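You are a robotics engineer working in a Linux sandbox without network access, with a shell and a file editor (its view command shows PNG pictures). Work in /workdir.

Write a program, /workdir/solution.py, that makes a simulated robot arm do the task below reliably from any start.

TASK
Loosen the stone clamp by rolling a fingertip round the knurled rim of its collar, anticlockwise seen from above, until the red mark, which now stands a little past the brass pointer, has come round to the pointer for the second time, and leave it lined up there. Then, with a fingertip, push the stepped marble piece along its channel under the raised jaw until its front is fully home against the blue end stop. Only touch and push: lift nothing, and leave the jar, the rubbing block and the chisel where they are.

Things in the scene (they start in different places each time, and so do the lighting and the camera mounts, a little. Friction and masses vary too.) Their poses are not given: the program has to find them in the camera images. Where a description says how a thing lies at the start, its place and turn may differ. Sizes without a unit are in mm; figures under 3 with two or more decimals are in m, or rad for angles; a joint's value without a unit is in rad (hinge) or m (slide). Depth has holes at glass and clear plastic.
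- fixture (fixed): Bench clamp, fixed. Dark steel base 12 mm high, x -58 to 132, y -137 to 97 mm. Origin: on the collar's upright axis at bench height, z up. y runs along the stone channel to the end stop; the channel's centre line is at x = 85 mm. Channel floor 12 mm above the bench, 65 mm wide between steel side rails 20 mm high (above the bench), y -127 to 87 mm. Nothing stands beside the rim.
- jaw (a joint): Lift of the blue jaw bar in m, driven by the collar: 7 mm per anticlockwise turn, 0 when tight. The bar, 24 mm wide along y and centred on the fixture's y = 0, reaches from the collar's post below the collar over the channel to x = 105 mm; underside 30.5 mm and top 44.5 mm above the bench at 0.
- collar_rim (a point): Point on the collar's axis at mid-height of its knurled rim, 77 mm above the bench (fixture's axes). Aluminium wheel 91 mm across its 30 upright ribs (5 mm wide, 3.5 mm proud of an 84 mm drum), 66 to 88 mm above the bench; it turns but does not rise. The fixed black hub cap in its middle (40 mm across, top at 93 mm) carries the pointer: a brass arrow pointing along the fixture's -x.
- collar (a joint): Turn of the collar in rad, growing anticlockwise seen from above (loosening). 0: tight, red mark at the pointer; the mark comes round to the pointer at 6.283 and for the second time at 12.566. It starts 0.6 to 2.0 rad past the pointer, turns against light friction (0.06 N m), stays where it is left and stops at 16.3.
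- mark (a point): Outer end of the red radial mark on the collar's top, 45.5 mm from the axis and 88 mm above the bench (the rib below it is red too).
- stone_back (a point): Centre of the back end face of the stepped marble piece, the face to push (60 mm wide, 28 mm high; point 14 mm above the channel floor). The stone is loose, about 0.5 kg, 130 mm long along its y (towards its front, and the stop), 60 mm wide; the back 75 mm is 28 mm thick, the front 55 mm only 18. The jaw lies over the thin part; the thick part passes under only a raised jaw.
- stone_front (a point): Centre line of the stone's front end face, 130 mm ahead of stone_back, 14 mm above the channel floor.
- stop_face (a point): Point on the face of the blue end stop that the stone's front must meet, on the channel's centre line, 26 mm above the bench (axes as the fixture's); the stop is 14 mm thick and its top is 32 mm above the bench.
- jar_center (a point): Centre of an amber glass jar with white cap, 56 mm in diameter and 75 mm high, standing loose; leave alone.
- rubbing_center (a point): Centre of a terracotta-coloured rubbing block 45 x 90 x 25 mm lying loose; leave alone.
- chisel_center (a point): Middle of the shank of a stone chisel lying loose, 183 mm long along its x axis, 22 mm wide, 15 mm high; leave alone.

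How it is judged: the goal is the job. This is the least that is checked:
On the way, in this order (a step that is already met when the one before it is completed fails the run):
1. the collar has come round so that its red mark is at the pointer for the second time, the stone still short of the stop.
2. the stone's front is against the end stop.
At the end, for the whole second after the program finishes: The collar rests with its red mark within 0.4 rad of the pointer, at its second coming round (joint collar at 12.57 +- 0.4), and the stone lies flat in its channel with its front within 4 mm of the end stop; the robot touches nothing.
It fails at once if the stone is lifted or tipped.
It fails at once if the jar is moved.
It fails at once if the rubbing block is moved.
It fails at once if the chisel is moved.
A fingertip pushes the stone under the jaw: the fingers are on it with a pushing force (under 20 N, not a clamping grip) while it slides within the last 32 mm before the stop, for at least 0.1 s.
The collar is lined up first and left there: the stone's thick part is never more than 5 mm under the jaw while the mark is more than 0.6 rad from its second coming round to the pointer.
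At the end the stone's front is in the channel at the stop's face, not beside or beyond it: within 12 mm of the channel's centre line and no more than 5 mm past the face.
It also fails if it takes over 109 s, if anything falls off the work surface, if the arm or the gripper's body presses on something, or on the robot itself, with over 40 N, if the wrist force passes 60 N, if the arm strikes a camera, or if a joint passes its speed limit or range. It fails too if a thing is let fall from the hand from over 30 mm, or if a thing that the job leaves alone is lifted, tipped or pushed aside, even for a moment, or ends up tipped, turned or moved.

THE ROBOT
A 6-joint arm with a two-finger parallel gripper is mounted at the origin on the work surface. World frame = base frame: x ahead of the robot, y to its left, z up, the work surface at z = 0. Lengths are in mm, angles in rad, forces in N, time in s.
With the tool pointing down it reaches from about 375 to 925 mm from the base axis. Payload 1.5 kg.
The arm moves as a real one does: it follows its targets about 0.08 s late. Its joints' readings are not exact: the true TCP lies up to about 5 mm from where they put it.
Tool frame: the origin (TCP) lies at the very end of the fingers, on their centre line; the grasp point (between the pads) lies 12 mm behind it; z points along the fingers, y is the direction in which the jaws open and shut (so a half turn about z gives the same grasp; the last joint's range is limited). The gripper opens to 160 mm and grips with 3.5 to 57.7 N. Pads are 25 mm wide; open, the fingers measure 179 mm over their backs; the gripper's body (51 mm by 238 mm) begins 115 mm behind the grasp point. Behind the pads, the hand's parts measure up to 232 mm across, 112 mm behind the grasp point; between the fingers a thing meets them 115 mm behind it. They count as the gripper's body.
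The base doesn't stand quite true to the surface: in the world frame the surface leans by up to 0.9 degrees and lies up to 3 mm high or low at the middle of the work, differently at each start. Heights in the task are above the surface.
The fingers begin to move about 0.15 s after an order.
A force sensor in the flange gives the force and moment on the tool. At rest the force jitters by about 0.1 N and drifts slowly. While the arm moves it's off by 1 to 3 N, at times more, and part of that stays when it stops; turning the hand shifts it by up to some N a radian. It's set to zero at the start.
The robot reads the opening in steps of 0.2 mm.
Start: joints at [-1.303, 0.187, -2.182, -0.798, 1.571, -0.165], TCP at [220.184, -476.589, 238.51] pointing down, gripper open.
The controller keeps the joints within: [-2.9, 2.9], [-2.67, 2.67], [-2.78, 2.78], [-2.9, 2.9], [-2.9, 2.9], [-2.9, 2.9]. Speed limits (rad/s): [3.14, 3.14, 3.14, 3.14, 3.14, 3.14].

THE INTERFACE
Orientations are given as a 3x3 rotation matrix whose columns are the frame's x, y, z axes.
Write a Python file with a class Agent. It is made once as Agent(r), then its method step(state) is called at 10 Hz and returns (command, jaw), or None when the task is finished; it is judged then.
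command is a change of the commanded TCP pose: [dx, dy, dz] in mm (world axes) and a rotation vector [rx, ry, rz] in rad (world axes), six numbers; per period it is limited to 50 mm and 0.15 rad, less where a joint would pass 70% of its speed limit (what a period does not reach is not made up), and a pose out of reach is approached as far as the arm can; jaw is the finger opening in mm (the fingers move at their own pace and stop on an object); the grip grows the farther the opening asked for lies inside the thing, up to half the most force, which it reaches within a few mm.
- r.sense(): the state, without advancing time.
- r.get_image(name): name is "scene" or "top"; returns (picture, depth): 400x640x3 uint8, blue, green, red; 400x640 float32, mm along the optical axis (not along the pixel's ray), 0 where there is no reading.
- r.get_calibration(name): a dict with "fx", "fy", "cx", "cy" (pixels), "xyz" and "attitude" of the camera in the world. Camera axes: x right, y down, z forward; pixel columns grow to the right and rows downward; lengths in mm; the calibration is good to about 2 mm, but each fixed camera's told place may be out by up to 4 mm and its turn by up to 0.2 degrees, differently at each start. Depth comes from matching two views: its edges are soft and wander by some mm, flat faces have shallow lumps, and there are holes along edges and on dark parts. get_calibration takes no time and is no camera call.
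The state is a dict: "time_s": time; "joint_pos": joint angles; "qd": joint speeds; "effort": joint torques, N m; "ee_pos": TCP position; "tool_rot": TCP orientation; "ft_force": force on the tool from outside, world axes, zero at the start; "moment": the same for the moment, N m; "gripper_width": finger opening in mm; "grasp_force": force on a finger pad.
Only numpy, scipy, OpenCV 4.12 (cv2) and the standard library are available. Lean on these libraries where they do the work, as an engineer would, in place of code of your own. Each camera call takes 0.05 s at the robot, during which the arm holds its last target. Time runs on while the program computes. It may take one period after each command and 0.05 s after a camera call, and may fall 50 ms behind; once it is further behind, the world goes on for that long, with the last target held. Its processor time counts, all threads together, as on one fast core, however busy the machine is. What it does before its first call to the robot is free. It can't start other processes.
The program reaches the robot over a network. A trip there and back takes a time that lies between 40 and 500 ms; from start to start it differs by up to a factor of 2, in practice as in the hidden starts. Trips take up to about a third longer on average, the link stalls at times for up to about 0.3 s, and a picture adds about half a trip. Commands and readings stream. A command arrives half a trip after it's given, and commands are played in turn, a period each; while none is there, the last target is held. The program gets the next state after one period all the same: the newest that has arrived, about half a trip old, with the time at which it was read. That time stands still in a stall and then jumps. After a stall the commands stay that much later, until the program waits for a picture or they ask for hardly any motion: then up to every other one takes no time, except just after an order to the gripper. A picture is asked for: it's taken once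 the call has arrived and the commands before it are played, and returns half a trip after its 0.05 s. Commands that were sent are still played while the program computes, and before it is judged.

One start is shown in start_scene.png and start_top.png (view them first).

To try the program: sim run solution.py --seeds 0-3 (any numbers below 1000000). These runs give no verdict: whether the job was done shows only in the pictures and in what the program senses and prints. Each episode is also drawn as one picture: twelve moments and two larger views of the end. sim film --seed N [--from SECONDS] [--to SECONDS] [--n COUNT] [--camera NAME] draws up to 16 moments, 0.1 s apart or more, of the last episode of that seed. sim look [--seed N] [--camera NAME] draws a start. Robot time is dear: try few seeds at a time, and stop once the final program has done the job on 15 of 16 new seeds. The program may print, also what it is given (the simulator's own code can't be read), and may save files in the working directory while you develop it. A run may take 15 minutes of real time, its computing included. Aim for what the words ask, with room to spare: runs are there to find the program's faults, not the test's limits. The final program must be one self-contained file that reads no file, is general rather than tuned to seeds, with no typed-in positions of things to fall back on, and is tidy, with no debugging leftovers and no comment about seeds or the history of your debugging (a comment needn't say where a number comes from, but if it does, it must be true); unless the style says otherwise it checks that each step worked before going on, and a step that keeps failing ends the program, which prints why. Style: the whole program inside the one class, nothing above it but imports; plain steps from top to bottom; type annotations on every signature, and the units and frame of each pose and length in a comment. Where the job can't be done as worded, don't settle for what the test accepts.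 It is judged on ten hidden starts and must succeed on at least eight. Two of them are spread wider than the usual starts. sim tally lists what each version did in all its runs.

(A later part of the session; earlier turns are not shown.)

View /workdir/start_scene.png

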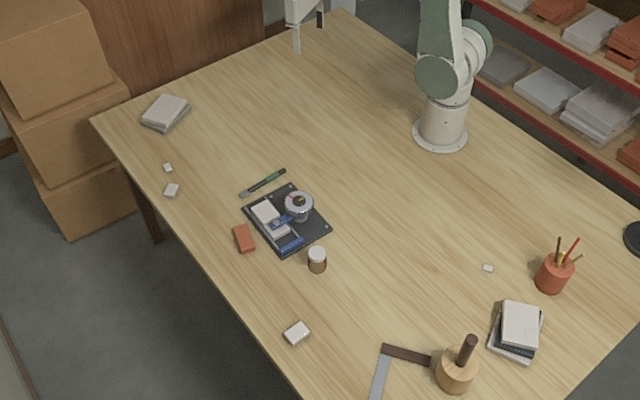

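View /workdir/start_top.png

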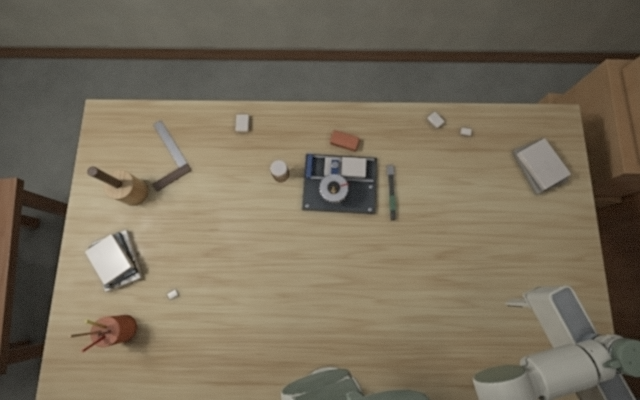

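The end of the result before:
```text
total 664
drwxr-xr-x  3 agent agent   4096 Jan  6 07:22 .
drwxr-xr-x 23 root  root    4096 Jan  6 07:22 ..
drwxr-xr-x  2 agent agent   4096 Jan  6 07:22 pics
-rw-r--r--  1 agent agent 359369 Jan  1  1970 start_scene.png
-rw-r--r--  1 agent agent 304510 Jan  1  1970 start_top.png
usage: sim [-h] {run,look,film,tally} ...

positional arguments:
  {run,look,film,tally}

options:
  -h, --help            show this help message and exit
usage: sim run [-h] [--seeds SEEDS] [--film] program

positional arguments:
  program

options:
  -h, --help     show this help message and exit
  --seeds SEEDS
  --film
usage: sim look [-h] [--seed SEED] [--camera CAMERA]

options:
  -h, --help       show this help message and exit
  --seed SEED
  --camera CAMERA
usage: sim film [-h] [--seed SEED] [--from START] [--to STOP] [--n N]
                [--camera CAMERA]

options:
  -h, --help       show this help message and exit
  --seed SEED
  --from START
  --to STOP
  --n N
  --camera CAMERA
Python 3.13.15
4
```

```bash
cd /workdir; mkdir -p data; cat > grab.py <<'E'
import numpy as np, pickle, time, os
class Agent:
    def __init__(s, r):
        s.r=r; d={}
        d['state']=r.sense()
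        for n in ('top','scene'):
            d[n]=[r.get_image(n) for _ in range(4)]; d[n+'_cal']=r.get_calibration(n)
            print(n,d[n+'_cal'], r.sense()['time_s'])
        print(d['state'])
        k=len(os.listdir('/workdir/data'))
        pickle.dump(d,open('/workdir/data/g%d_%d.pkl'%(k,int(d['top_cal']['xyz'][0]*100)),'wb'))
    def step(s, st): return None
E
sim run grab.py --seeds 0-5; ls data pics; sim tally
```

```text
seed 0: ran (4.03 s)
  peaks (forces smoothed over 0.04 s; joint_speed as a share of its limit): {'wrist_N': 0.12, 'joint_speed': 0.0}
  printed:
    top {'fx': 379.19547162608865, 'fy': 379.19547162608865, 'cx': 323.8517287381453, 'cy': 200.20835481673754, 'xyz': array([ 3.26646566e+02, -9.77992721e-01,  1.19664007e+03]), 'attitude': array([[-0.02331237, -0.97574386,  0.2176705 ],
           [-0.99967386,  0.02502249,  0.005103  ],
           [-0.01042588, -0.21748054, -0.97600897]])} 1.2917
    scene {'fx': 548.6532775999995, 'fy': 548.6532775999995, 'cx': 322.0093114432901, 'cy': 196.081062819851, 'xyz': array([1211.5855119 ,  831.68426955, 1413.3213637 ]), 'attitude': array([[-0.78804038,  0.48076839, -0.38451803],
           [ 0.61550842,  0.62738038, -0.47701493],
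           [ 0.01190537, -0.61258111, -0.79031806]])} 2.6333
    {'time_s': 0.0, 'joint_pos': array([-1.30317785,  0.18705639, -2.18967762, -0.79188835,  1.57087496,
           -0.1652421 ]), 'qd': array([ 0.00070362, -0.00010302, -0.00250063, -0.00098873, -0.00233532,
           -0.00035878]), 'effort': array([-2.56319387e-01, -3.43218236e+01,  1.97454240e+01, -5.04159346e+00,
           -2.65094529e-02,  1.97938924e-02]), 'ee_pos': array([ 218.67120777, -470.94904875,  233.72065677]), 'tool_rot': array([[ 0.41944357, -0.90777412, -0.00363919],
           [-0.90767584, -0.41945255,  0.01356957],
           [-0.01384457, -0.00238847, -0.99990131]]), 'ft_force': array([0., 0., 0.]), 'moment': array([-3.84907940e-05, -5.41577768e-04,  3.27606024e-04]), 'grasp_force': 0.0, 'gripper_width': 160.056}
seed 1: ran (3.27 s)
  peaks (forces smoothed over 0.04 s; joint_speed as a share of its limit): {'wrist_N': 0.03, 'joint_speed': 0.0}
  printed:
    top {'fx': 379.19547162608865, 'fy': 379.19547162608865, 'cx': 323.8517287381453, 'cy': 200.20835481673754, 'xyz': array([ 326.44101481,   19.83224355, 1219.63325251]), 'attitude': array([[-0.03935185, -0.97620213,  0.21326238],
           [-0.99919991,  0.03996911, -0.00141809],
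           [-0.00713956, -0.21314755, -0.97699393]])} 0.925
    scene {'fx': 548.6532775999995, 'fy': 548.6532775999995, 'cx': 322.0093114432901, 'cy': 196.081062819851, 'xyz': array([1230.06601178,  822.57731468, 1358.60097773]), 'attitude': array([[-0.77590033,  0.48594179, -0.4022925 ],
           [ 0.63069878,  0.61173373, -0.47749439],
           [ 0.01406141, -0.62421345, -0.78112729]])} 1.9
    {'time_s': 0.0, 'joint_pos': array([-1.30329694,  0.19252057, -2.18157418, -0.79193927,  1.57075681,
           -0.16518888]), 'qd': array([-0.0005018 ,  0.00042217, -0.00146189,  0.00030797,  0.00253331,
            0.00200382]), 'effort': array([  0.41073851, -31.95338696,  21.56978015,  -4.99262986,
             0.06853297,   0.04950049]), 'ee_pos': array([ 219.54552441, -474.49286855,  234.44433615]), 'tool_rot': array([[ 0.41929599, -0.90784449, -0.0030405 ],
           [-0.90778036, -0.41930303,  0.01094448],
           [-0.01121078, -0.00182887, -0.99993548]]), 'ft_force': array([0., 0., 0.]), 'moment': array([0.00627719, 0.00418455, 0.00236532]), 'grasp_force': 0.0, 'gripper_width': 160.056}
seed 2: ran (3.82 s)
  peaks (forces smoothed over 0.04 s; joint_speed as a share of its limit): {'wrist_N': 0.03, 'joint_speed': 0.0}
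  printed:
    top {'fx': 379.19547162608865, 'fy': 379.19547162608865, 'cx': 323.8517287381453, 'cy': 200.20835481673754, 'xyz': array([ 317.76309702,   24.05450204, 1218.61504754]), 'attitude': array([[-0.09941189, -0.96980974,  0.2226799 ],
           [-0.99501836,  0.09856709, -0.01493325],
           [-0.00746649, -0.22305513, -0.97477724]])} 1.175
    scene {'fx': 548.6532775999995, 'fy': 548.6532775999995, 'cx': 322.0093114432901, 'cy': 196.081062819851, 'xyz': array([1227.47149505,  833.46508897, 1401.43216676]), 'attitude': array([[-0.77653672,  0.50104863, -0.38202223],
           [ 0.62996282,  0.60612781, -0.48554703],
           [-0.01172838, -0.61770491, -0.78632251]])} 2.4167
    {'time_s': 0.0, 'joint_pos': array([-1.30309117,  0.1924752 , -2.18156206, -0.79190414,  1.57088946,
           -0.1651735 ]), 'qd': array([-0.00076299, -0.00085217,  0.00189932,  0.0004551 ,  0.00104765,
           -0.00170883]), 'effort': array([-4.02009591e-01, -3.17277425e+01,  2.16597372e+01, -5.01536285e+00,
           -2.72139311e-02, -4.00769780e-02]), 'ee_pos': array([ 219.67869882, -474.43927631,  234.46586374]), 'tool_rot': array([[ 0.41946895, -0.90776502, -0.00290891],
           [-0.907701  , -0.41947448,  0.01095739],
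           [-0.01116695, -0.00195586, -0.99993573]]), 'ft_force': array([0., 0., 0.]), 'moment': array([-9.63620542e-05,  9.11939188e-04,  6.87687371e-04]), 'grasp_force': 0.0, 'gripper_width': 160.056}
seed 3: ran (3.33 s)
  peaks (forces smoothed over 0.04 s; joint_speed as a share of its limit): {'wrist_N': 0.02, 'joint_speed': 0.0}
  printed:
    top {'fx': 379.19547162608865, 'fy': 379.19547162608865, 'cx': 323.8517287381453, 'cy': 200.20835481673754, 'xyz': array([ 316.10897302,   14.56013048, 1215.07625487]), 'attitude': array([[ 0.0230605 , -0.97831091,  0.20585426],
           [-0.99967426, -0.02031264,  0.01545229],
           [-0.0109357 , -0.20614354, -0.97846065]])} 0.9417
    scene {'fx': 548.6532775999995, 'fy': 548.6532775999995, 'cx': 322.0093114432901, 'cy': 196.081062819851, 'xyz': array([1208.90994838,  826.07000308, 1403.69172402]), 'attitude': array([[-0.78038226,  0.50146218, -0.37354947],
           [ 0.62514647,  0.61231665, -0.48400435],
           [-0.01397932, -0.61123154, -0.79132837]])} 1.95
    {'time_s': 0.0, 'joint_pos': array([-1.30305841,  0.19253911, -2.18158171, -0.79197244,  1.57100297,
           -0.16520084]), 'qd': array([-0.00140565,  0.00117327,  0.00058713,  0.00096112, -0.00087056,
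           -0.0015055 ]), 'effort': array([-6.79183338e-01, -3.21983848e+01,  2.14910167e+01, -4.93679306e+00,
           -1.70521343e-02, -9.38008667e-03]), 'ee_pos': array([ 219.72490854, -474.42580518,  234.43825366]), 'tool_rot': array([[ 0.41952352, -0.90774014, -0.00280385],
           [-0.90767582, -0.41952778,  0.01100203],
           [-0.01116327, -0.00207062, -0.99993554]]), 'ft_force': array([0., 0., 0.]), 'moment': array([-0.00494169,  0.000774  ,  0.00376717]), 'grasp_force': 0.0, 'gripper_width': 160.056}
seed 4: ran (3.68 s)
  peaks (forces smoothed over 0.04 s; joint_speed as a share of its limit): {'wrist_N': 0.42, 'joint_speed': 0.0}
  printed:
    top {'fx': 379.19547162608865, 'fy': 379.19547162608865, 'cx': 323.8517287381453, 'cy': 200.20835481673754, 'xyz': array([ 322.7393739 ,    9.25689534, 1226.15013284]), 'attitude': array([[ 0.08561234, -0.97231599,  0.21742156],
           [-0.99630925, -0.08490473,  0.01261207],
           [ 0.0061972 , -0.21769886, -0.97599631]])} 1.1167
    scene {'fx': 548.6532775999995, 'fy': 548.6532775999995, 'cx': 322.0093114432901, 'cy': 196.081062819851, 'xyz': array([1239.75249742,  861.47200002, 1385.67526452]), 'attitude': array([[-7.69008316e-01,  4.93637187e-01, -4.06138569e-01],
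           [ 6.39238624e-01,  5.94283902e-01, -4.88058015e-01],
           [ 4.38027914e-04, -6.34940132e-01, -7.72561219e-01]])} 2.2917
    {'time_s': 0.0, 'joint_pos': array([-1.30328339,  0.19241816, -2.18946106, -0.79184382,  1.57076981,
           -0.16519976]), 'qd': array([-0.00072106, -0.00029992,  0.00157842, -0.00367839, -0.00227146,
            0.00079084]), 'effort': array([ 3.32288465e-01, -3.18646978e+01,  1.94215034e+01, -5.09391512e+00,
           -3.87607833e-02, -2.93729503e-02]), 'ee_pos': array([ 218.46820434, -470.52225742,  231.0613142 ]), 'tool_rot': array([[ 0.41928674, -0.90783947, -0.00511079],
           [-0.90765543, -0.41930615,  0.01854661],
           [-0.01898033, -0.00313751, -0.99981493]]), 'ft_force': array([0., 0., 0.]), 'moment': array([ 0.00087662, -0.00163956,  0.00767236]), 'grasp_force': 0.0, 'gripper_width': 160.056}
seed 5: ran (4.15 s)
  peaks (forces smoothed over 0.04 s; joint_speed as a share of its limit): {'wrist_N': 0.02, 'joint_speed': 0.0}
  printed:
    top {'fx': 379.19547162608865, 'fy': 379.19547162608865, 'cx': 323.8517287381453, 'cy': 200.20835481673754, 'xyz': array([ 320.55450074,   15.76120234, 1207.28779857]), 'attitude': array([[-0.10211021, -0.971606  ,  0.21343686],
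           [-0.99464795,  0.10312284, -0.00641379],
           [-0.01577854, -0.21294945, -0.97693581]])} 1.3333
    scene {'fx': 548.6532775999995, 'fy': 548.6532775999995, 'cx': 322.0093114432901, 'cy': 196.081062819851, 'xyz': array([1216.9768084 ,  812.00008332, 1399.98284385]), 'attitude': array([[-0.80303821,  0.4591384 , -0.37989678],
           [ 0.59546285,  0.64339678, -0.48110766],
           [ 0.02352937, -0.61256225, -0.79007206]])} 2.75
    {'time_s': 0.0, 'joint_pos': array([-1.30311534,  0.19243065, -2.18157311, -0.79192962,  1.57087454,
           -0.16522687]), 'qd': array([ 2.82502967e-04,  2.48601044e-03, -5.38604515e-04, -1.34117966e-03,
            5.98434868e-04, -4.21227111e-05]), 'effort': array([-2.26927997e-01, -3.17309903e+01,  2.16475575e+01, -4.97571463e+00,
           -8.84572179e-02,  2.32747122e-02]), 'ee_pos': array([ 219.66486801, -474.45148536,  234.48920572]), 'tool_rot': array([[ 0.41949563, -0.9077527 , -0.00290744],
           [-0.90768935, -0.41950125,  0.01089663],
           [-0.01111113, -0.00193203, -0.9999364 ]]), 'ft_force': array([0., 0., 0.]), 'moment': array([-0.00738381, -0.00259697, -0.00062994]), 'grasp_force': 0.0, 'gripper_width': 160.056}
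6 run
data:
g0_31610.pkl
g1_32644.pkl
g2_32664.pkl
g3_31776.pkl
g4_32273.pkl
g5_32055.pkl

pics:
version 1, grab.py: 6 runs, on seeds 0-5; peak wrist force 0 N, highest fall 0 mm, largest shift of a thing to be left alone 0 mm
The program as it stands hasn't run.
```

```bash
cd /workdir; cat > v.py <<'E'
import numpy as np, pickle, glob, cv2
fs=sorted(glob.glob('data/g*.pkl'))
def cloud(dep,c):
    v,u=np.mgrid[:400,:640]
    P=np.stack([(u-c['cx'])/c['fx']*dep,(v-c['cy'])/c['fy']*dep,dep],-1)
    return P@c['attitude'].T+c['xyz']
rows=[]
for f in fs:
    d=pickle.load(open(f,'rb')); row=[]
    for n in('top','scene'):
        c=d[n+'_cal']; im=np.mean([i[0] for i in d[n]],0).astype(np.uint8); dep=d[n][0][1]
        p=c['attitude'].T@(np.array([660,0,30])-c['xyz']); u=int(p[0]/p[2]*c['fx']+c['cx']); v=int(p[1]/p[2]*c['fy']+c['cy'])
        z=cloud(dep,c)[...,2]
        zc=cv2.applyColorMap(np.clip((z+10)*2.3,0,255).astype(np.uint8),cv2.COLORMAP_TURBO); zc[dep==0]=0
        for a in(im,zc): row.append(cv2.resize(a[v-60:v+60,u-80:u+80],None,fx=3,fy=3,interpolation=cv2.INTER_CUBIC if a is im else cv2.INTER_NEAREST))
    rows.append(np.hstack(row))
cv2.imwrite('a.png',np.vstack(rows[:3]));cv2.imwrite('b.png',np.vstack(rows[3:]))
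E
python3 v.py
```

View /workdir/a.png

View /workdir/b.png

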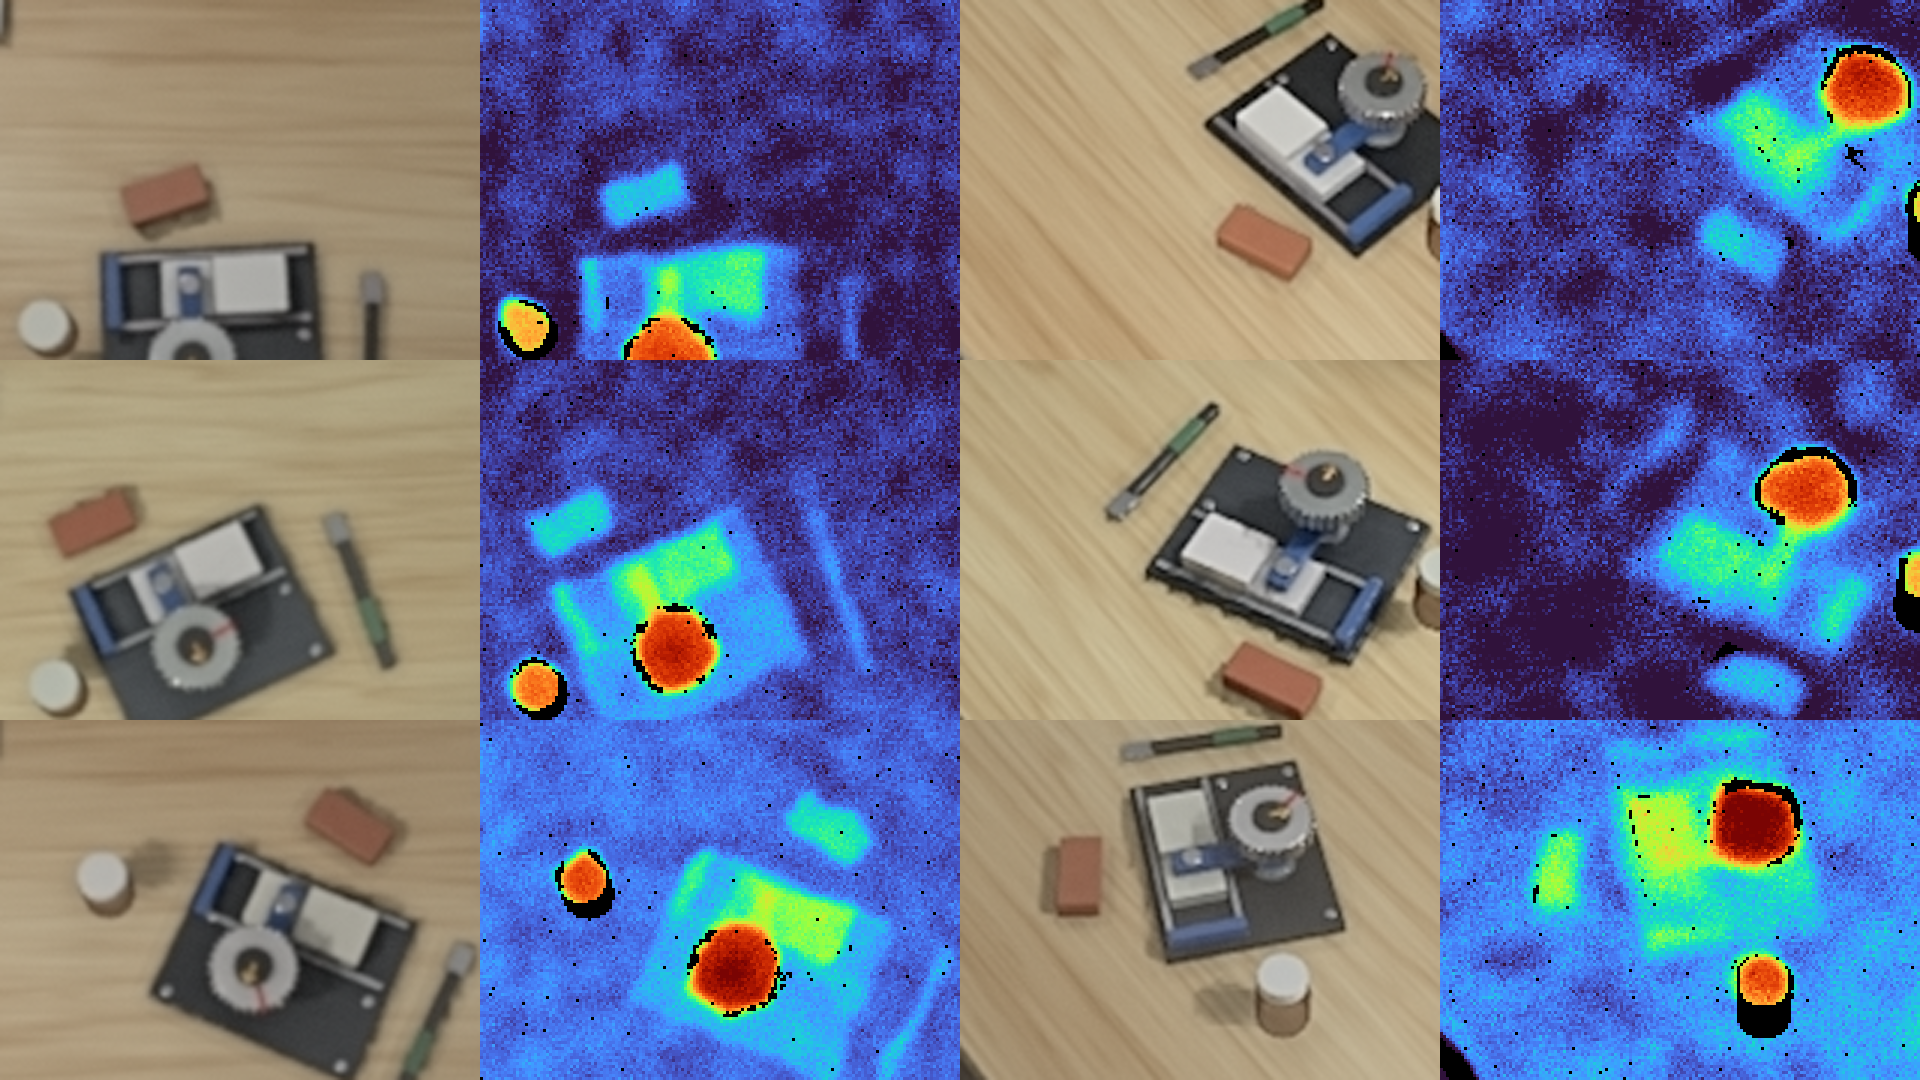

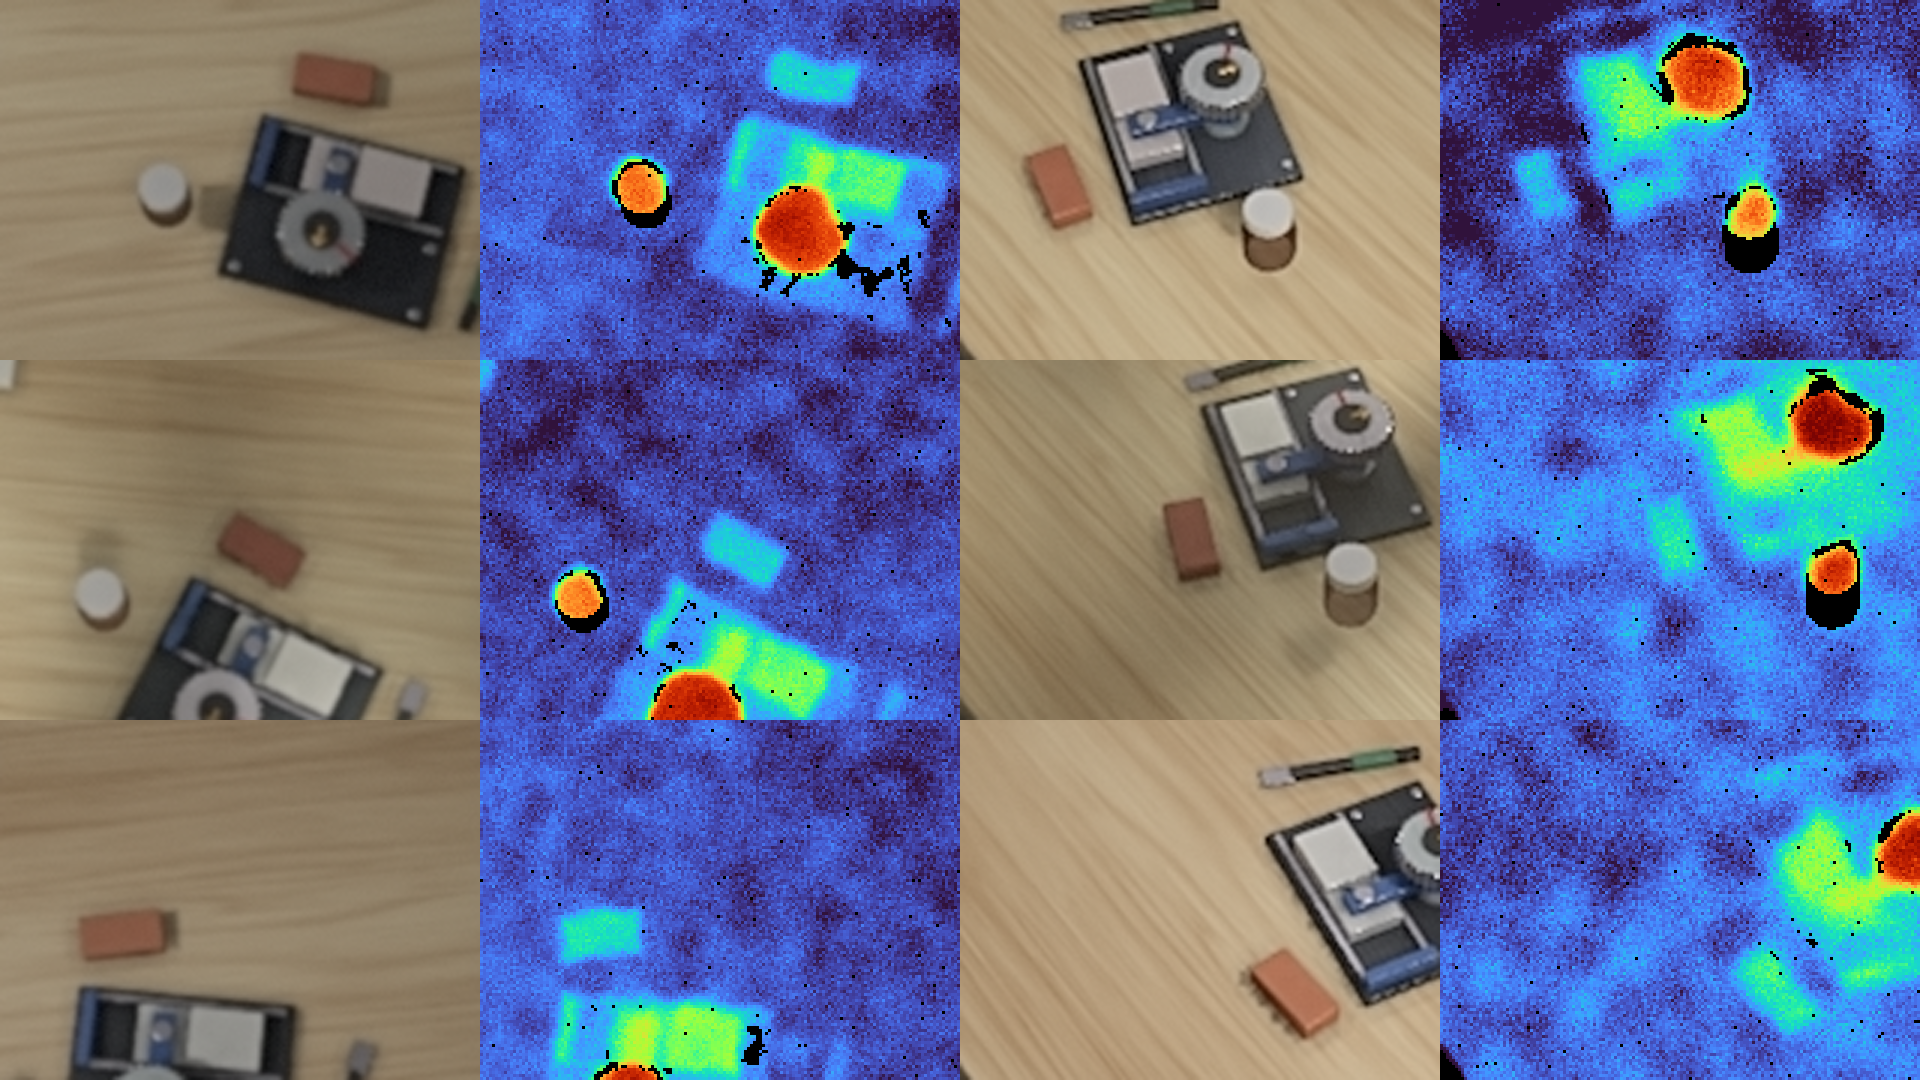

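```bash
cd /workdir; cat > perc.py <<'E'
import numpy as np, cv2
from scipy import ndimage, optimize
def cloud(dep,c):
    v,u=np.mgrid[:dep.shape[0],:dep.shape[1]]
    P=np.stack([(u-c['cx'])/c['fx']*dep,(v-c['cy'])/c['fy']*dep,dep],-1)
    return P@c['attitude'].T+c['xyz']
def sample(im,c,P):
    p=(P-c['xyz'])@c['attitude']
    return ndimage.map_coordinates(im,[p[...,1]/p[...,2]*c['fy']+c['cy'],p[...,0]/p[...,2]*c['fx']+c['cx']],order=1,mode='nearest')
def plane(P,dep):
    q=P[::4,::4][dep[::4,::4]>0]; q=q[(abs(q[:,2])<30)&(np.hypot(q[:,0],q[:,1])<925)]
    A=np.c_[q[:,:2],np.ones(len(q))]
    return optimize.least_squares(lambda k:A@k-q[:,2],np.zeros(3),jac=lambda k:A,loss='cauchy',f_scale=3,x_scale=[1e-3,1e-3,1]).x
def ring(r,z,n=60):
    a=np.arange(n)*2*np.pi/n
    return np.c_[r*np.cos(a),r*np.sin(a),np.full(n,z)]
def rect(x0,x1,y0,y1,z,n=30):
    k=np.array([[x0,y0,z],[x1,y0,z],[x1,y1,z],[x0,y1,z]],float)
    return np.vstack([np.linspace(k[i],k[(i+1)%4],n,endpoint=False) for i in range(4)])
def place(p,pose,pl):
    c,s=np.cos(pose[2]),np.sin(pose[2])
    x=pose[0]+c*p[...,0]-s*p[...,1]; y=pose[1]+s*p[...,0]+c*p[...,1]
    return np.stack([x,y,p[...,2]+pl[0]*x+pl[1]*y+pl[2]],-1)
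def fit(gray,c,pl,pose):
    S=lambda p,q:sample(gray,c,place(p,q,pl)).mean()
    def wheel(q): q=[*q,0]; return S(ring(24,88),q)+S(ring(39,88),q)-S(ring(16,93),q)-S(ring(51,88),q)
    xy=optimize.minimize(lambda q:-wheel(q),pose[:2],method='Nelder-Mead',options=dict(initial_simplex=pose[:2]+np.array([[0,0],[4,0],[0,4]]),xatol=.1,fatol=.01))
    def base(q,m=3): return S(rect(-58-m,132+m,-137-m,97+m,8),q)-S(rect(-58+m,132-m,-137+m,97-m,8),q)
    yaws=np.arange(-np.pi,np.pi,.04); sc=[base([*xy.x,a],7) for a in yaws]; q0=np.r_[xy.x,yaws[np.argmax(sc)]]
    b=optimize.minimize(lambda q:-base(q),q0,method='Nelder-Mead',options=dict(initial_simplex=q0+np.r_[[[0,0,0]],np.diag([3,3,.03])],xatol=.01,fatol=.01))
    return xy.x,-xy.fun,b.x,-b.fun,np.sort(sc)[::-1][[0,5,10]]
def coarse(P,dep,pl):
    h=P[...,2]-P[...,:2]@pl[:2]-pl[2]
    lab,n=ndimage.label((dep>0)&(h>70)&(h<105))
    out=[]
    for i,sl in enumerate(ndimage.find_objects(lab)):
        q=P[sl][lab[sl]==i+1]
        if len(q)<200: continue
        m=q[:,:2].mean(0); out.append((m,np.sqrt(2*q[:,:2].var(0).sum()),len(q)))
    return out
def mark(im,c,pl,xy):
    f=im.astype(np.float32); red=(f[...,2]-f[...,1])/(f.sum(2)/3+10)
    v=np.mean([sample(red,c,place(ring(r,88,180),[*xy,0],pl)) for r in(27,31,35,39,43)],0)
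    v=ndimage.gaussian_filter1d(v-np.median(v),1.5,mode='wrap'); i=v.argmax()
    return i*2*np.pi/180,v[i],np.roll(v,-i)[12:-12].max()
if __name__=='__main__':
    import pickle,glob,time
    np.set_printoptions(precision=3,suppress=True,linewidth=200)
    rows=[]
    for f in sorted(glob.glob('data/g*.pkl')):
        d=pickle.load(open(f,'rb')); row=[]; print(f)
        for n in('top','scene'):
            t=time.time()
            c=d[n+'_cal']; im,dep=d[n][0]; P=cloud(dep,c); pl=plane(P,dep); cs=coarse(P,dep,pl)
            g=cv2.cvtColor(im,cv2.COLOR_BGR2GRAY).astype(np.float32)
            print(' ',n,pl*[1e3,1e3,1],cs)
            m=min(cs,key=lambda k:abs(k[1]-45.5)+(k[0][0]<300)*100)[0]
            r=fit(g,c,pl,m); a=mark(im,c,pl,r[0]); print('    ',r,'z',pl@[*r[0],1],'mark',(a[0]-r[2][2]-np.pi)%(2*np.pi),a[1:],time.time()-t)
            X,Y=np.meshgrid(np.arange(-80,150,.5),np.arange(120,-160,-.5))
            for z in(32,):
                W=place(np.stack([X,Y,X*0+z],-1),r[2],pl); o=np.dstack([sample(np.mean([i[0][...,k] for i in d[n]],0),c,W) for k in range(3)]).astype(np.uint8)
                for y in range(-140,120,20): cv2.line(o,(400,(120-y)*2),(460,(120-y)*2),(0,255,0) if y else (0,0,255))
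                row.append(o)
        rows.append(np.vstack(row))
    cv2.imwrite('a.png',np.hstack(rows[:4]))
E
python3 perc.py
```

View /workdir/a.png

```text
data/g0_31610.pkl
  top [ 14.443   2.084 -15.76 ] [(array([614.438, 626.845]), np.float64(44.02245018876607), 491), (array([461.069,  51.454]), np.float64(40.81651066042157), 557), (array([203.297, 602.67 ]), np.float64(39.73045457520385), 444)]
     (array([623.946, 650.951]), np.float64(56.498992919921875), array([625.625, 647.093,  -0.059]), np.float64(5.9559326171875), array([11.445, 10.392,  9.593], dtype=float32)) z -5.39224875598706 mark 4.387484965205166 (np.float32(0.17162603), np.float32(0.0698191)) 0.3544135093688965
  scene [ 15.406   3.984 -14.176] [(array([  609.769, -1280.688]), np.float64(96.18894707414401), 360), (array([-955.989,   22.493]), np.float64(68.06757635280601), 215), (array([  960.679, -1090.792]), np.float64(148.7964276363569), 851), (array([44.383, 31.043]), np.float64(67.76129868077962), 330), (array([464.063,  56.145]), np.float64(42.83582695244716), 474), (array([216.635, 622.879]), np.float64(37.212790468010674), 448), (array([632.174, 647.326]), np.float64(47.31787926092157), 829)]
     (array([610.077, 638.301]), np.float64(75.05052185058594), array([611.991, 633.171,  -2.302]), np.float64(6.016265869140625), array([9.799, 7.33 , 5.163], dtype=float32)) z -2.23380298837308 mark 2.6506649688766917 (np.float32(0.15446989), np.float32(0.056147024)) 0.3536946773529053
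data/g1_32644.pkl
  top [-13.413   2.862   6.147] [(array([613.613, 634.38 ]), np.float64(46.33230331916562), 560), (array([535.444,  53.652]), np.float64(37.83137807256156), 465), (array([199.347, 607.979]), np.float64(37.849929308089536), 493)]
     (array([628.643, 654.727]), np.float64(37.07865905761719), array([633.363, 651.044,   0.595]), np.float64(8.745956420898438), array([13.322,  9.899,  9.44 ], dtype=float32)) z -0.41141139284434924 mark 3.663638700278723 (np.float32(0.08747059), np.float32(0.038380016)) 0.3280627727508545
  scene [-12.353   1.606   0.405] [(array([  620.181, -1273.289]), np.float64(76.11065648310016), 365), (array([-935.993,    1.042]), np.float64(71.83087749484936), 369), (array([  954.179, -1082.772]), np.float64(149.12603607030974), 910), (array([52.64 , 34.579]), np.float64(60.62540296095107), 295), (array([546.094,  55.109]), np.float64(43.06940949419358), 483), (array([219.531, 631.757]), np.float64(40.895468795119015), 454), (array([638.215, 646.54 ]), np.float64(47.33883808692178), 738)]
     (array([610.549, 642.267]), np.float64(51.58404541015625), array([602.581, 642.667,  -2.229]), np.float64(7.4014129638671875), array([11.016,  7.973,  6.574], dtype=float32)) z -6.105475918832378 mark 5.230647919545046 (np.float32(0.05780075), np.float32(0.04875934)) 0.34305429458618164
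data/g2_32664.pkl
  top [0.134 9.71  4.389] [(array([618.675, 627.153]), np.float64(47.539426383339524), 580), (array([575.517, -10.459]), np.float64(41.42698556386498), 568), (array([207.653, 600.746]), np.float64(39.25288145726296), 454)]
     (array([633.675, 646.339]), np.float64(49.33782958984375), array([638.766, 650.274,   0.582]), np.float64(9.4774169921875), array([13.9  , 10.666,  8.274], dtype=float32)) z 10.749819994667796 mark 3.6414601538622327 (np.float32(0.37648168), np.float32(0.16211516)) 0.2937314510345459
  scene [-2.985 11.199 11.442] [(array([  615.132, -1264.876]), np.float64(73.31170043253887), 324), (array([  936.379, -1076.269]), np.float64(148.3656013455984), 903), (array([43.02 , 30.964]), np.float64(63.596802964797604), 337), (array([573.187,   4.388]), np.float64(44.326092108688066), 508), (array([212.919, 626.864]), np.float64(38.9664474177997), 509), (array([632.378, 646.365]), np.float64(45.53030541158581), 737)]
     (array([611.232, 635.574]), np.float64(46.247161865234375), array([609.975, 634.966,  -2.337]), np.float64(9.317092895507812), array([14.281,  9.673,  6.772], dtype=float32)) z 16.735052141295313 mark 2.302273384296665 (np.float32(0.042157937), np.float32(0.03388896)) 0.31975531578063965
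data/g3_31776.pkl
  top [ 5.17  10.171 -4.28 ] [(array([ 1026.809, -1087.984]), np.float64(84.08862295971463), 494), (array([586.585, -73.023]), np.float64(42.488633416266424), 570), (array([616.073, 630.439]), np.float64(48.888273672860365), 584), (array([208.726, 603.926]), np.float64(37.754760820454884), 457)]
     (array([585.553, -73.821]), np.float64(98.42771911621094), array([588.368, -74.38 ,  -0.364]), np.float64(40.53048324584961), array([54.525, 37.508, 26.616], dtype=float32)) z -2.0031583833961837 mark 1.1321484096185594 (np.float32(0.19395496), np.float32(0.022344)) 0.2812366485595703
  scene [ 3.263 14.63  -5.278] [(array([  556.487, -1262.87 ]), np.float64(110.19166505411496), 476), (array([-819.368, -153.122]), np.float64(68.7651178055961), 212), (array([  959.297, -1077.23 ]), np.float64(159.9488975283469), 820), (array([50.71 , 42.216]), np.float64(62.31451870977617), 312), (array([581.762, -62.82 ]), np.float64(41.30124805656688), 422), (array([217.444, 632.463]), np.float64(39.87958520100945), 529), (array([634.696, 652.157]), np.float64(47.04073589034028), 810)]
     (array([612.011, 636.938]), np.float64(56.75213623046875), array([612.879, 637.175,  -2.315]), np.float64(6.91656494140625), array([10.8  ,  6.955,  6.579], dtype=float32)) z 6.037846370816043 mark 2.7689481454305653 (np.float32(0.07219526), np.float32(0.05943306)) 0.2268826961517334
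data/g4_32273.pkl
  top [-10.121  -3.024   4.922] [(array([612.165, 626.532]), np.float64(49.365903385870695), 553), (array([464.941,  11.664]), np.float64(41.985295659371175), 599), (array([202.199, 602.584]), np.float64(38.50360919511909), 457)]
     (array([466.263,  11.367]), np.float64(147.5772705078125), array([467.31 ,  10.802,  -0.382]), np.float64(43.236759185791016), array([58.251, 38.489, 24.801], dtype=float32)) z 0.16849844160039407 mark 1.6040104818560224 (np.float32(0.16490701), np.float32(0.012681685)) 0.21173810958862305
  scene [-10.34   -0.882  13.784] [(array([  566.684, -1267.88 ]), np.float64(118.37155036064954), 442), (array([-807.571, -159.51 ]), np.float64(69.63172098194717), 205), (array([-920.541,   22.693]), np.float64(75.67767928334473), 395), (array([  959.126, -1082.298]), np.float64(147.04689569910698), 791), (array([47.659, 41.177]), np.float64(54.58305162917937), 306), (array([474.775,  17.909]), np.float64(41.63739290261696), 384), (array([219.666, 630.331]), np.float64(41.495956416827674), 493), (array([632.225, 648.554]), np.float64(45.88016408063953), 804)]
     (array([619.299, 651.053]), np.float64(20.172386169433594), array([621.484, 655.811,  -0.794]), np.float64(5.77203369140625), array([7.912, 6.672, 6.395], dtype=float32)) z 6.806593978861499 mark 4.7034496513417725 (np.float32(0.07069834), np.float32(0.06546278)) 0.25847291946411133
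data/g5_32055.pkl
  top [-0.631 13.582  0.338] [(array([ 1048.269, -1086.322]), np.float64(59.848129514705214), 396), (array([616.311, 625.135]), np.float64(47.45477010468499), 609), (array([441.304, 113.237]), np.float64(40.9835053495062), 600), (array([204.434, 602.754]), np.float64(39.08480634992742), 510)]
     (array([628.73 , 641.766]), np.float64(48.687095642089844), array([637.611, 639.648,   0.607]), np.float64(9.938301086425781), array([12.915, 10.339,  7.445], dtype=float32)) z 8.657406409353325 mark 3.651963838277809 (np.float32(0.43431073), np.float32(0.15038022)) 0.28610968589782715
  scene [-1.988 11.286  4.796] [(array([  637.552, -1259.372]), np.float64(60.856170408042296), 260), (array([-855.731, -165.99 ]), np.float64(110.70844734273982), 297), (array([  964.138, -1082.509]), np.float64(151.20673508835546), 854), (array([48.662, 39.221]), np.float64(63.79429833424065), 323), (array([450.797, 119.245]), np.float64(41.360761646207315), 439), (array([217.998, 620.077]), np.float64(38.31237211755096), 515), (array([634.414, 641.063]), np.float64(45.542771405394504), 767)]
     (array([613.842, 632.521]), np.float64(74.7552490234375), array([607.191, 633.442,  -2.272]), np.float64(12.478683471679688), array([15.808, 12.155,  7.772], dtype=float32)) z 10.714467461507041 mark 2.3067188587410783 (np.float32(0.17874926), np.float32(0.13708235)) 0.32012414932250977
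```

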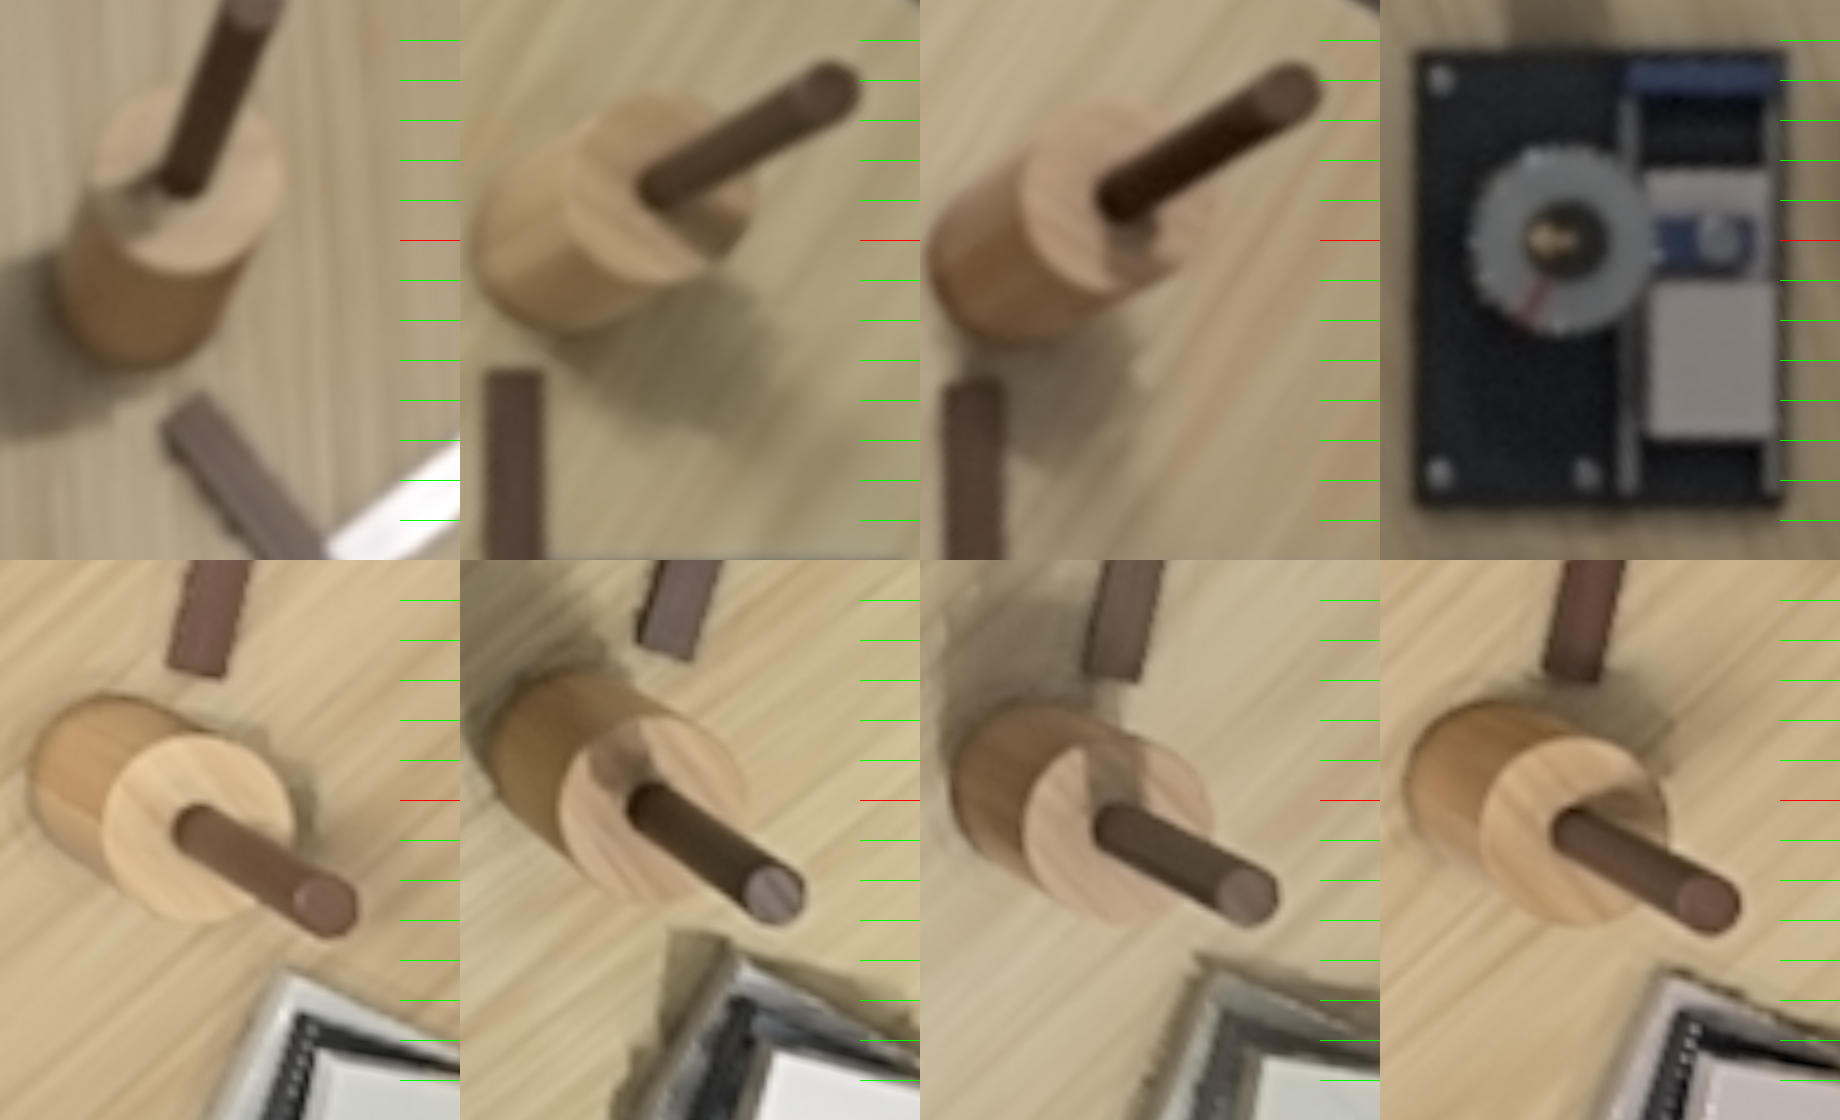

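```bash
cd /workdir; cat >> perc.py <<'E'
E
sed -i 's/^            m=min(cs.*/            m=max([k for k in cs if 375<np.hypot(*k[0])<925],key=lambda k:fit(g,c,pl,k[0])[3])[0]/; s/print(. .,n,pl\*\[1e3,1e3,1\],cs)/pass/' perc.py; python3 perc.py | sed 's/np.float[0-9]*//g'
python3 - <<'E'
src=open('/workdir/perc.py').read().split("if __name__")[0]
src+='''
import pickle
from scipy.spatial.transform import Rotation as Ro
class Agent:
    def __init__(s,r):
        s.r=r; s.g=s.run(); s.log=[]; s.pics=[]; s.tag=''
    def step(s,st):
        s.st=st
        c=next(s.g,None)
        s.log.append((s.tag,st,s.p.copy(),s.R.copy()))
        if c is None: pickle.dump((s.log,s.pics,s.pose),open('/workdir/data/e%d.pkl'%s.pose[0],'wb'))
        return c
    def cmd(s,p,R=None):
        R=s.R if R is None else R
        c=np.r_[p-s.p,Ro.from_matrix(R@s.R.T).as_rotvec()]; s.p=np.array(p); s.R=R
        return c,0.
    def move(s,p,v,R=None):
        R=s.R if R is None else R; p0,R0=s.p,s.R; w=Ro.from_matrix(R@R0.T).as_rotvec()
        n=int(max(np.linalg.norm(p-p0)/v,np.linalg.norm(w)/.9)*15)+2
        for i in range(1,n+1):
            u=i/n; u=u*u*(3-2*u); yield s.cmd(p0+(p-p0)*u,Ro.from_rotvec(w*u).as_matrix()@R0)
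    def wait(s,n):
        for i in range(n): yield s.cmd(s.p)
    def probe(s,d,L,tag):
        s.tag='w'; yield from s.wait(8); f0=s.st['ft_force']; s.tag=tag; p0=s.p
        for i in range(int(L/.4)):
            yield s.cmd(s.p+d*.4)
            if np.linalg.norm(s.st['ft_force']-f0)>9: break
        yield from s.wait(6)
        yield from s.move(p0,15)
    def pic(s):
        s.pics.append({n:(s.r.get_image(n),s.r.get_calibration(n)) for n in('top','scene')})
    def run(s):
        s.p=s.st['ee_pos'].copy(); s.R=s.st['tool_rot'].copy()
        c=s.r.get_calibration('top'); im,dep=s.r.get_image('top'); P=cloud(dep,c); pl=plane(P,dep); g=cv2.cvtColor(im,cv2.COLOR_BGR2GRAY).astype(np.float32)
        r=max([fit(g,c,pl,k[0]) for k in coarse(P,dep,pl) if 375<np.hypot(*k[0])<925],key=lambda r:r[3])
        s.pose=pose=np.r_[r[0],r[2][2]]; print(pose,pl)
        W=lambda *p:place(np.array(p,float),pose,pl)
        a=pose[2]; R=np.array([[np.cos(a),np.sin(a),0],[np.sin(a),-np.cos(a),0],[0,0,-1]])
        ex=R[:,0]; ey=-R[:,1]; ez=np.array([0,0,1.])
        yield from s.move(W(0,0,200),250,R)
        yield from s.move(W(0,0,106),100)
        yield from s.probe(-ez,28,'z')
        yield from s.move(W(-72,0,106),100)
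        yield from s.move(W(-72,0,72),60)
        yield from s.probe(ex,28,'+x')
        s.pic()
        yield from s.move(W(-72,-68,72),80);yield from s.move(W(0,-68,72),80)
        yield from s.probe(ey,28,'+y')
        s.pic()
        yield from s.move(W(0,-68,110),80);yield from s.move(W(72,0,110),100);yield from s.move(W(72,0,74),60)
        yield from s.probe(-ex,28,'-x')
        s.pic()
        yield from s.move(W(72,68,74),80);yield from s.move(W(0,68,72),80)
        yield from s.probe(-ey,28,'-y')
        s.pic()
'''
open('/workdir/exp.py','w').write(src)
E
sim run exp.py --seeds 0; ls pics data
```

```text
data/g0_31610.pkl
     (array([459.938,  49.002]), (156.634033203125), array([463.413,  48.733,   0.08 ]), (34.00723648071289), array([43.567, 31.745, 21.709], dtype=float32)) z -9.015289309515627 mark 0.6179065515692419 ((0.15582381), (0.013797299)) 1.0525596141815186
     (array([460.084,  49.526]), (89.29470825195312), array([462.256,  49.078,   0.077]), (79.11447143554688), array([104.564,  55.93 ,  27.55 ], dtype=float32)) z -6.890365033212562 mark 0.6209167905513202 ((0.27223688), (0.050645)) 0.9493670463562012
data/g1_32644.pkl
     (array([537.817,  53.124]), (134.30917358398438), array([538.536,  53.607,   0.405]), (45.34230041503906), array([62.239, 42.228, 26.366], dtype=float32)) z -0.9148501223455119 mark 1.6891122890006356 ((0.20502946), (0.022858402)) 1.0214457511901855
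     (array([541.966,  48.213]), (73.28512573242188), array([542.43 ,  47.96 ,   0.405]), (57.186153411865234), array([85.004, 52.354, 31.459], dtype=float32)) z -6.21259440497879 mark 1.619683257836825 ((0.24420321), (0.040354192)) 0.9415361881256104
data/g2_32664.pkl
     (array([575.87 ,  -7.604]), (158.9290313720703), array([577.921,  -8.201,  -0.434]), (44.902191162109375), array([59.272, 42.44 , 32.294], dtype=float32)) z 4.392314772957761 mark 0.6439271058044289 ((0.17876706), (0.022434754)) 0.914299726486206
     (array([569.564,  -3.584]), (140.9603271484375), array([569.366,  -2.183,  -0.44 ]), (52.402122497558594), array([68.074, 43.69 , 20.684], dtype=float32)) z 9.701636131752 mark 0.684759922386522 ((0.18077725), (0.034657385)) 0.9601638317108154
data/g3_31776.pkl
     (array([585.553, -73.821]), (98.42771911621094), array([588.368, -74.38 ,  -0.364]), (40.53048324584961), array([54.525, 37.508, 26.616], dtype=float32)) z -2.0031583833961837 mark 1.1321484096185594 ((0.19395496), (0.022344)) 0.8747172355651855
     (array([582.289, -66.234]), (173.6866455078125), array([583.042, -62.384,  -0.369]), (58.01609420776367), array([76.202, 41.533, 24.764], dtype=float32)) z -4.346866540990171 mark 1.1020038349753252 ((0.16918583), (0.028842477)) 1.107635736465454
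data/g4_32273.pkl
     (array([466.263,  11.367]), (147.5772705078125), array([467.31 ,  10.802,  -0.382]), (43.236759185791016), array([58.251, 38.489, 24.801], dtype=float32)) z 0.16849844160039407 mark 1.6040104818560224 ((0.16490701), (0.012681685)) 1.0224456787109375
     (array([470.621,  16.067]), (127.50029754638672), array([468.872,  14.419,  -0.379]), (43.59877014160156), array([52.109, 35.712, 21.883], dtype=float32)) z 8.903714009942476 mark 1.566042724865932 ((0.12060953), (0.019599373)) 1.5642049312591553
data/g5_32055.pkl
     (array([442.113, 113.632]), (139.68418884277344), array([443.676, 114.717,  -0.195]), (48.3852424621582), array([65.642, 41.718, 30.   ], dtype=float32)) z 1.6021534376724555 mark 1.4164404235780843 ((0.20594335), (0.01702001)) 0.8483903408050537
     (array([446.209, 113.394]), (139.84841918945312), array([447.002, 115.354,  -0.189]), (67.96604919433594), array([94.846, 46.056, 27.405], dtype=float32)) z 5.188771607775834 mark 1.3405104010773465 ((0.22491385), (0.04242767)) 0.9914021492004395
seed 0: ran (61.06 s, 0.19 s of it while the program computed)
  peaks (forces smoothed over 0.04 s; joint_speed as a share of its limit): {'wrist_N': 28.91, 'joint_speed': 0.16}
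  printed:
    [ 5.75870011e+02 -7.60443385e+00 -4.34487596e-01] [1.34401692e-04 9.70992382e-03 4.38875534e+00]
seed 0 drawn, picture: /workdir/pics/film_7_0.png
1 run
data:
e575.pkl
g0_31610.pkl
g1_32644.pkl
g2_32664.pkl
g3_31776.pkl
g4_32273.pkl
g5_32055.pkl

pics:
film_7_0.png
```

View /workdir/pics/film_7_0.png

```bash
cd /workdir; python3 -c "import matplotlib; print(matplotlib.__version__)"; cat > an.py <<'E'
import pickle,numpy as np,cv2
np.set_printoptions(precision=2,suppress=True,linewidth=200)
log,pics,pose=pickle.load(open('data/e575.pkl','rb'))
a=pose[2]; F=np.array([[np.cos(a),-np.sin(a),0],[np.sin(a),np.cos(a),0],[0,0,1]]); o=np.r_[pose[:2],0]
for i,(t,st,p,R) in enumerate(log):
    f=np.linalg.norm(st['ft_force'])
    if i%8==0 or f>3: print(i,t,'%.2f'%st['time_s'],(p-o)@F,(st['ee_pos']-o)@F,(st['ee_pos']-p)@F,st['ft_force']@F,st['moment']@F,round(st['gripper_width'],1))
rows=[]
for d in pics:
    row=[]
    for n in('top','scene'):
        (im,dep),c=d[n]; p=c['attitude'].T@(np.r_[pose[:2],140]-c['xyz']); u=int(p[0]/p[2]*c['fx']+c['cx']); v=int(p[1]/p[2]*c['fy']+c['cy'])
        row.append(cv2.resize(im[v-60:v+60,u-60:u+60],None,fx=4,fy=4,interpolation=cv2.INTER_CUBIC))
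    rows.append(np.vstack(row))
cv2.imwrite('a.png',np.hstack(rows))
E
python3 an.py
```

View /workdir/a.png

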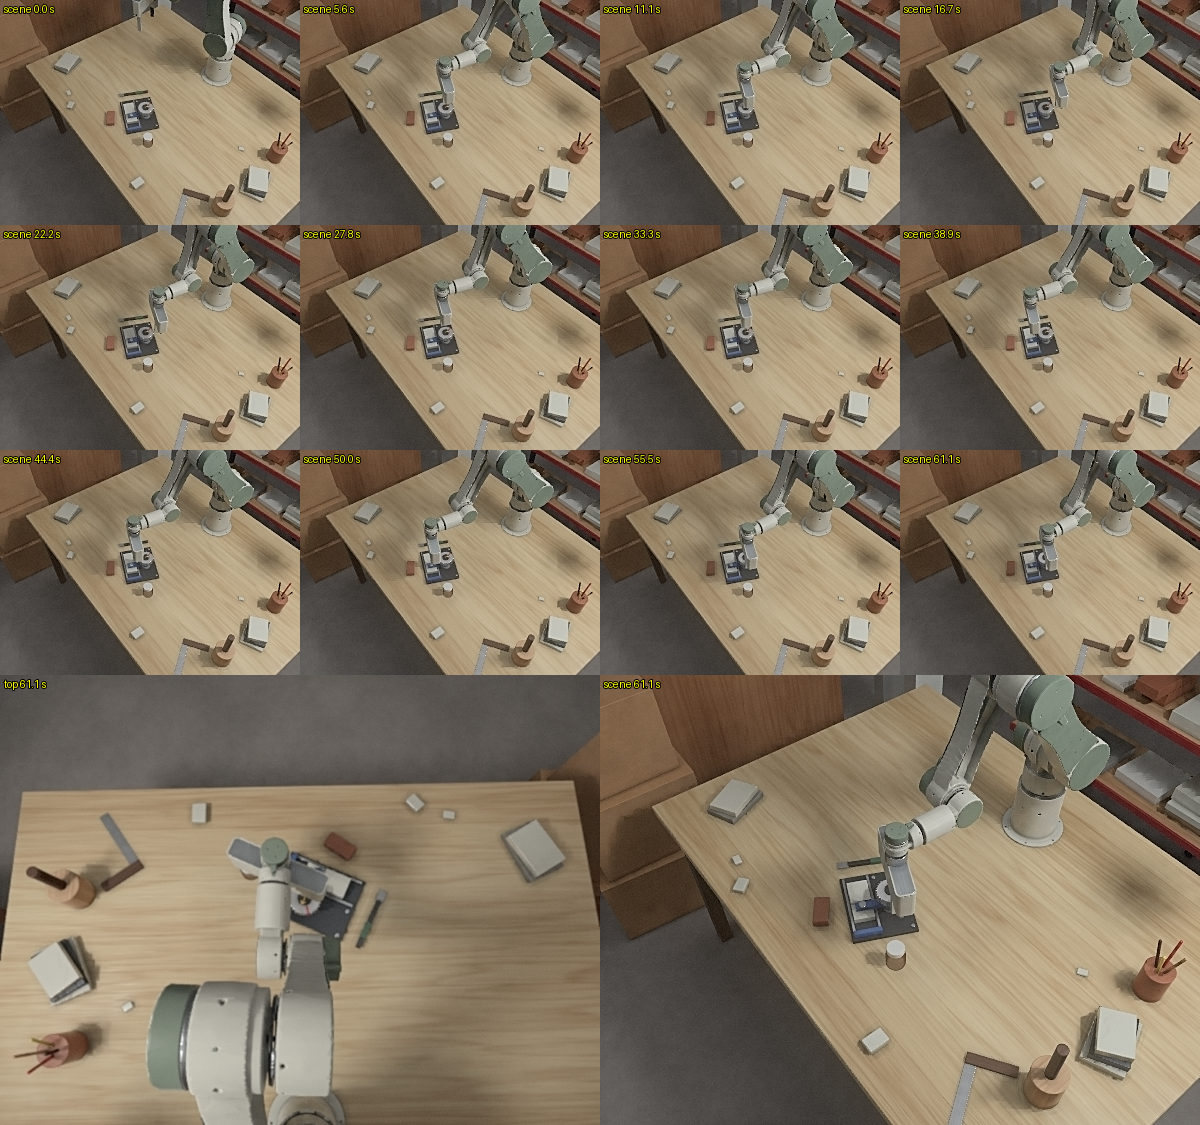

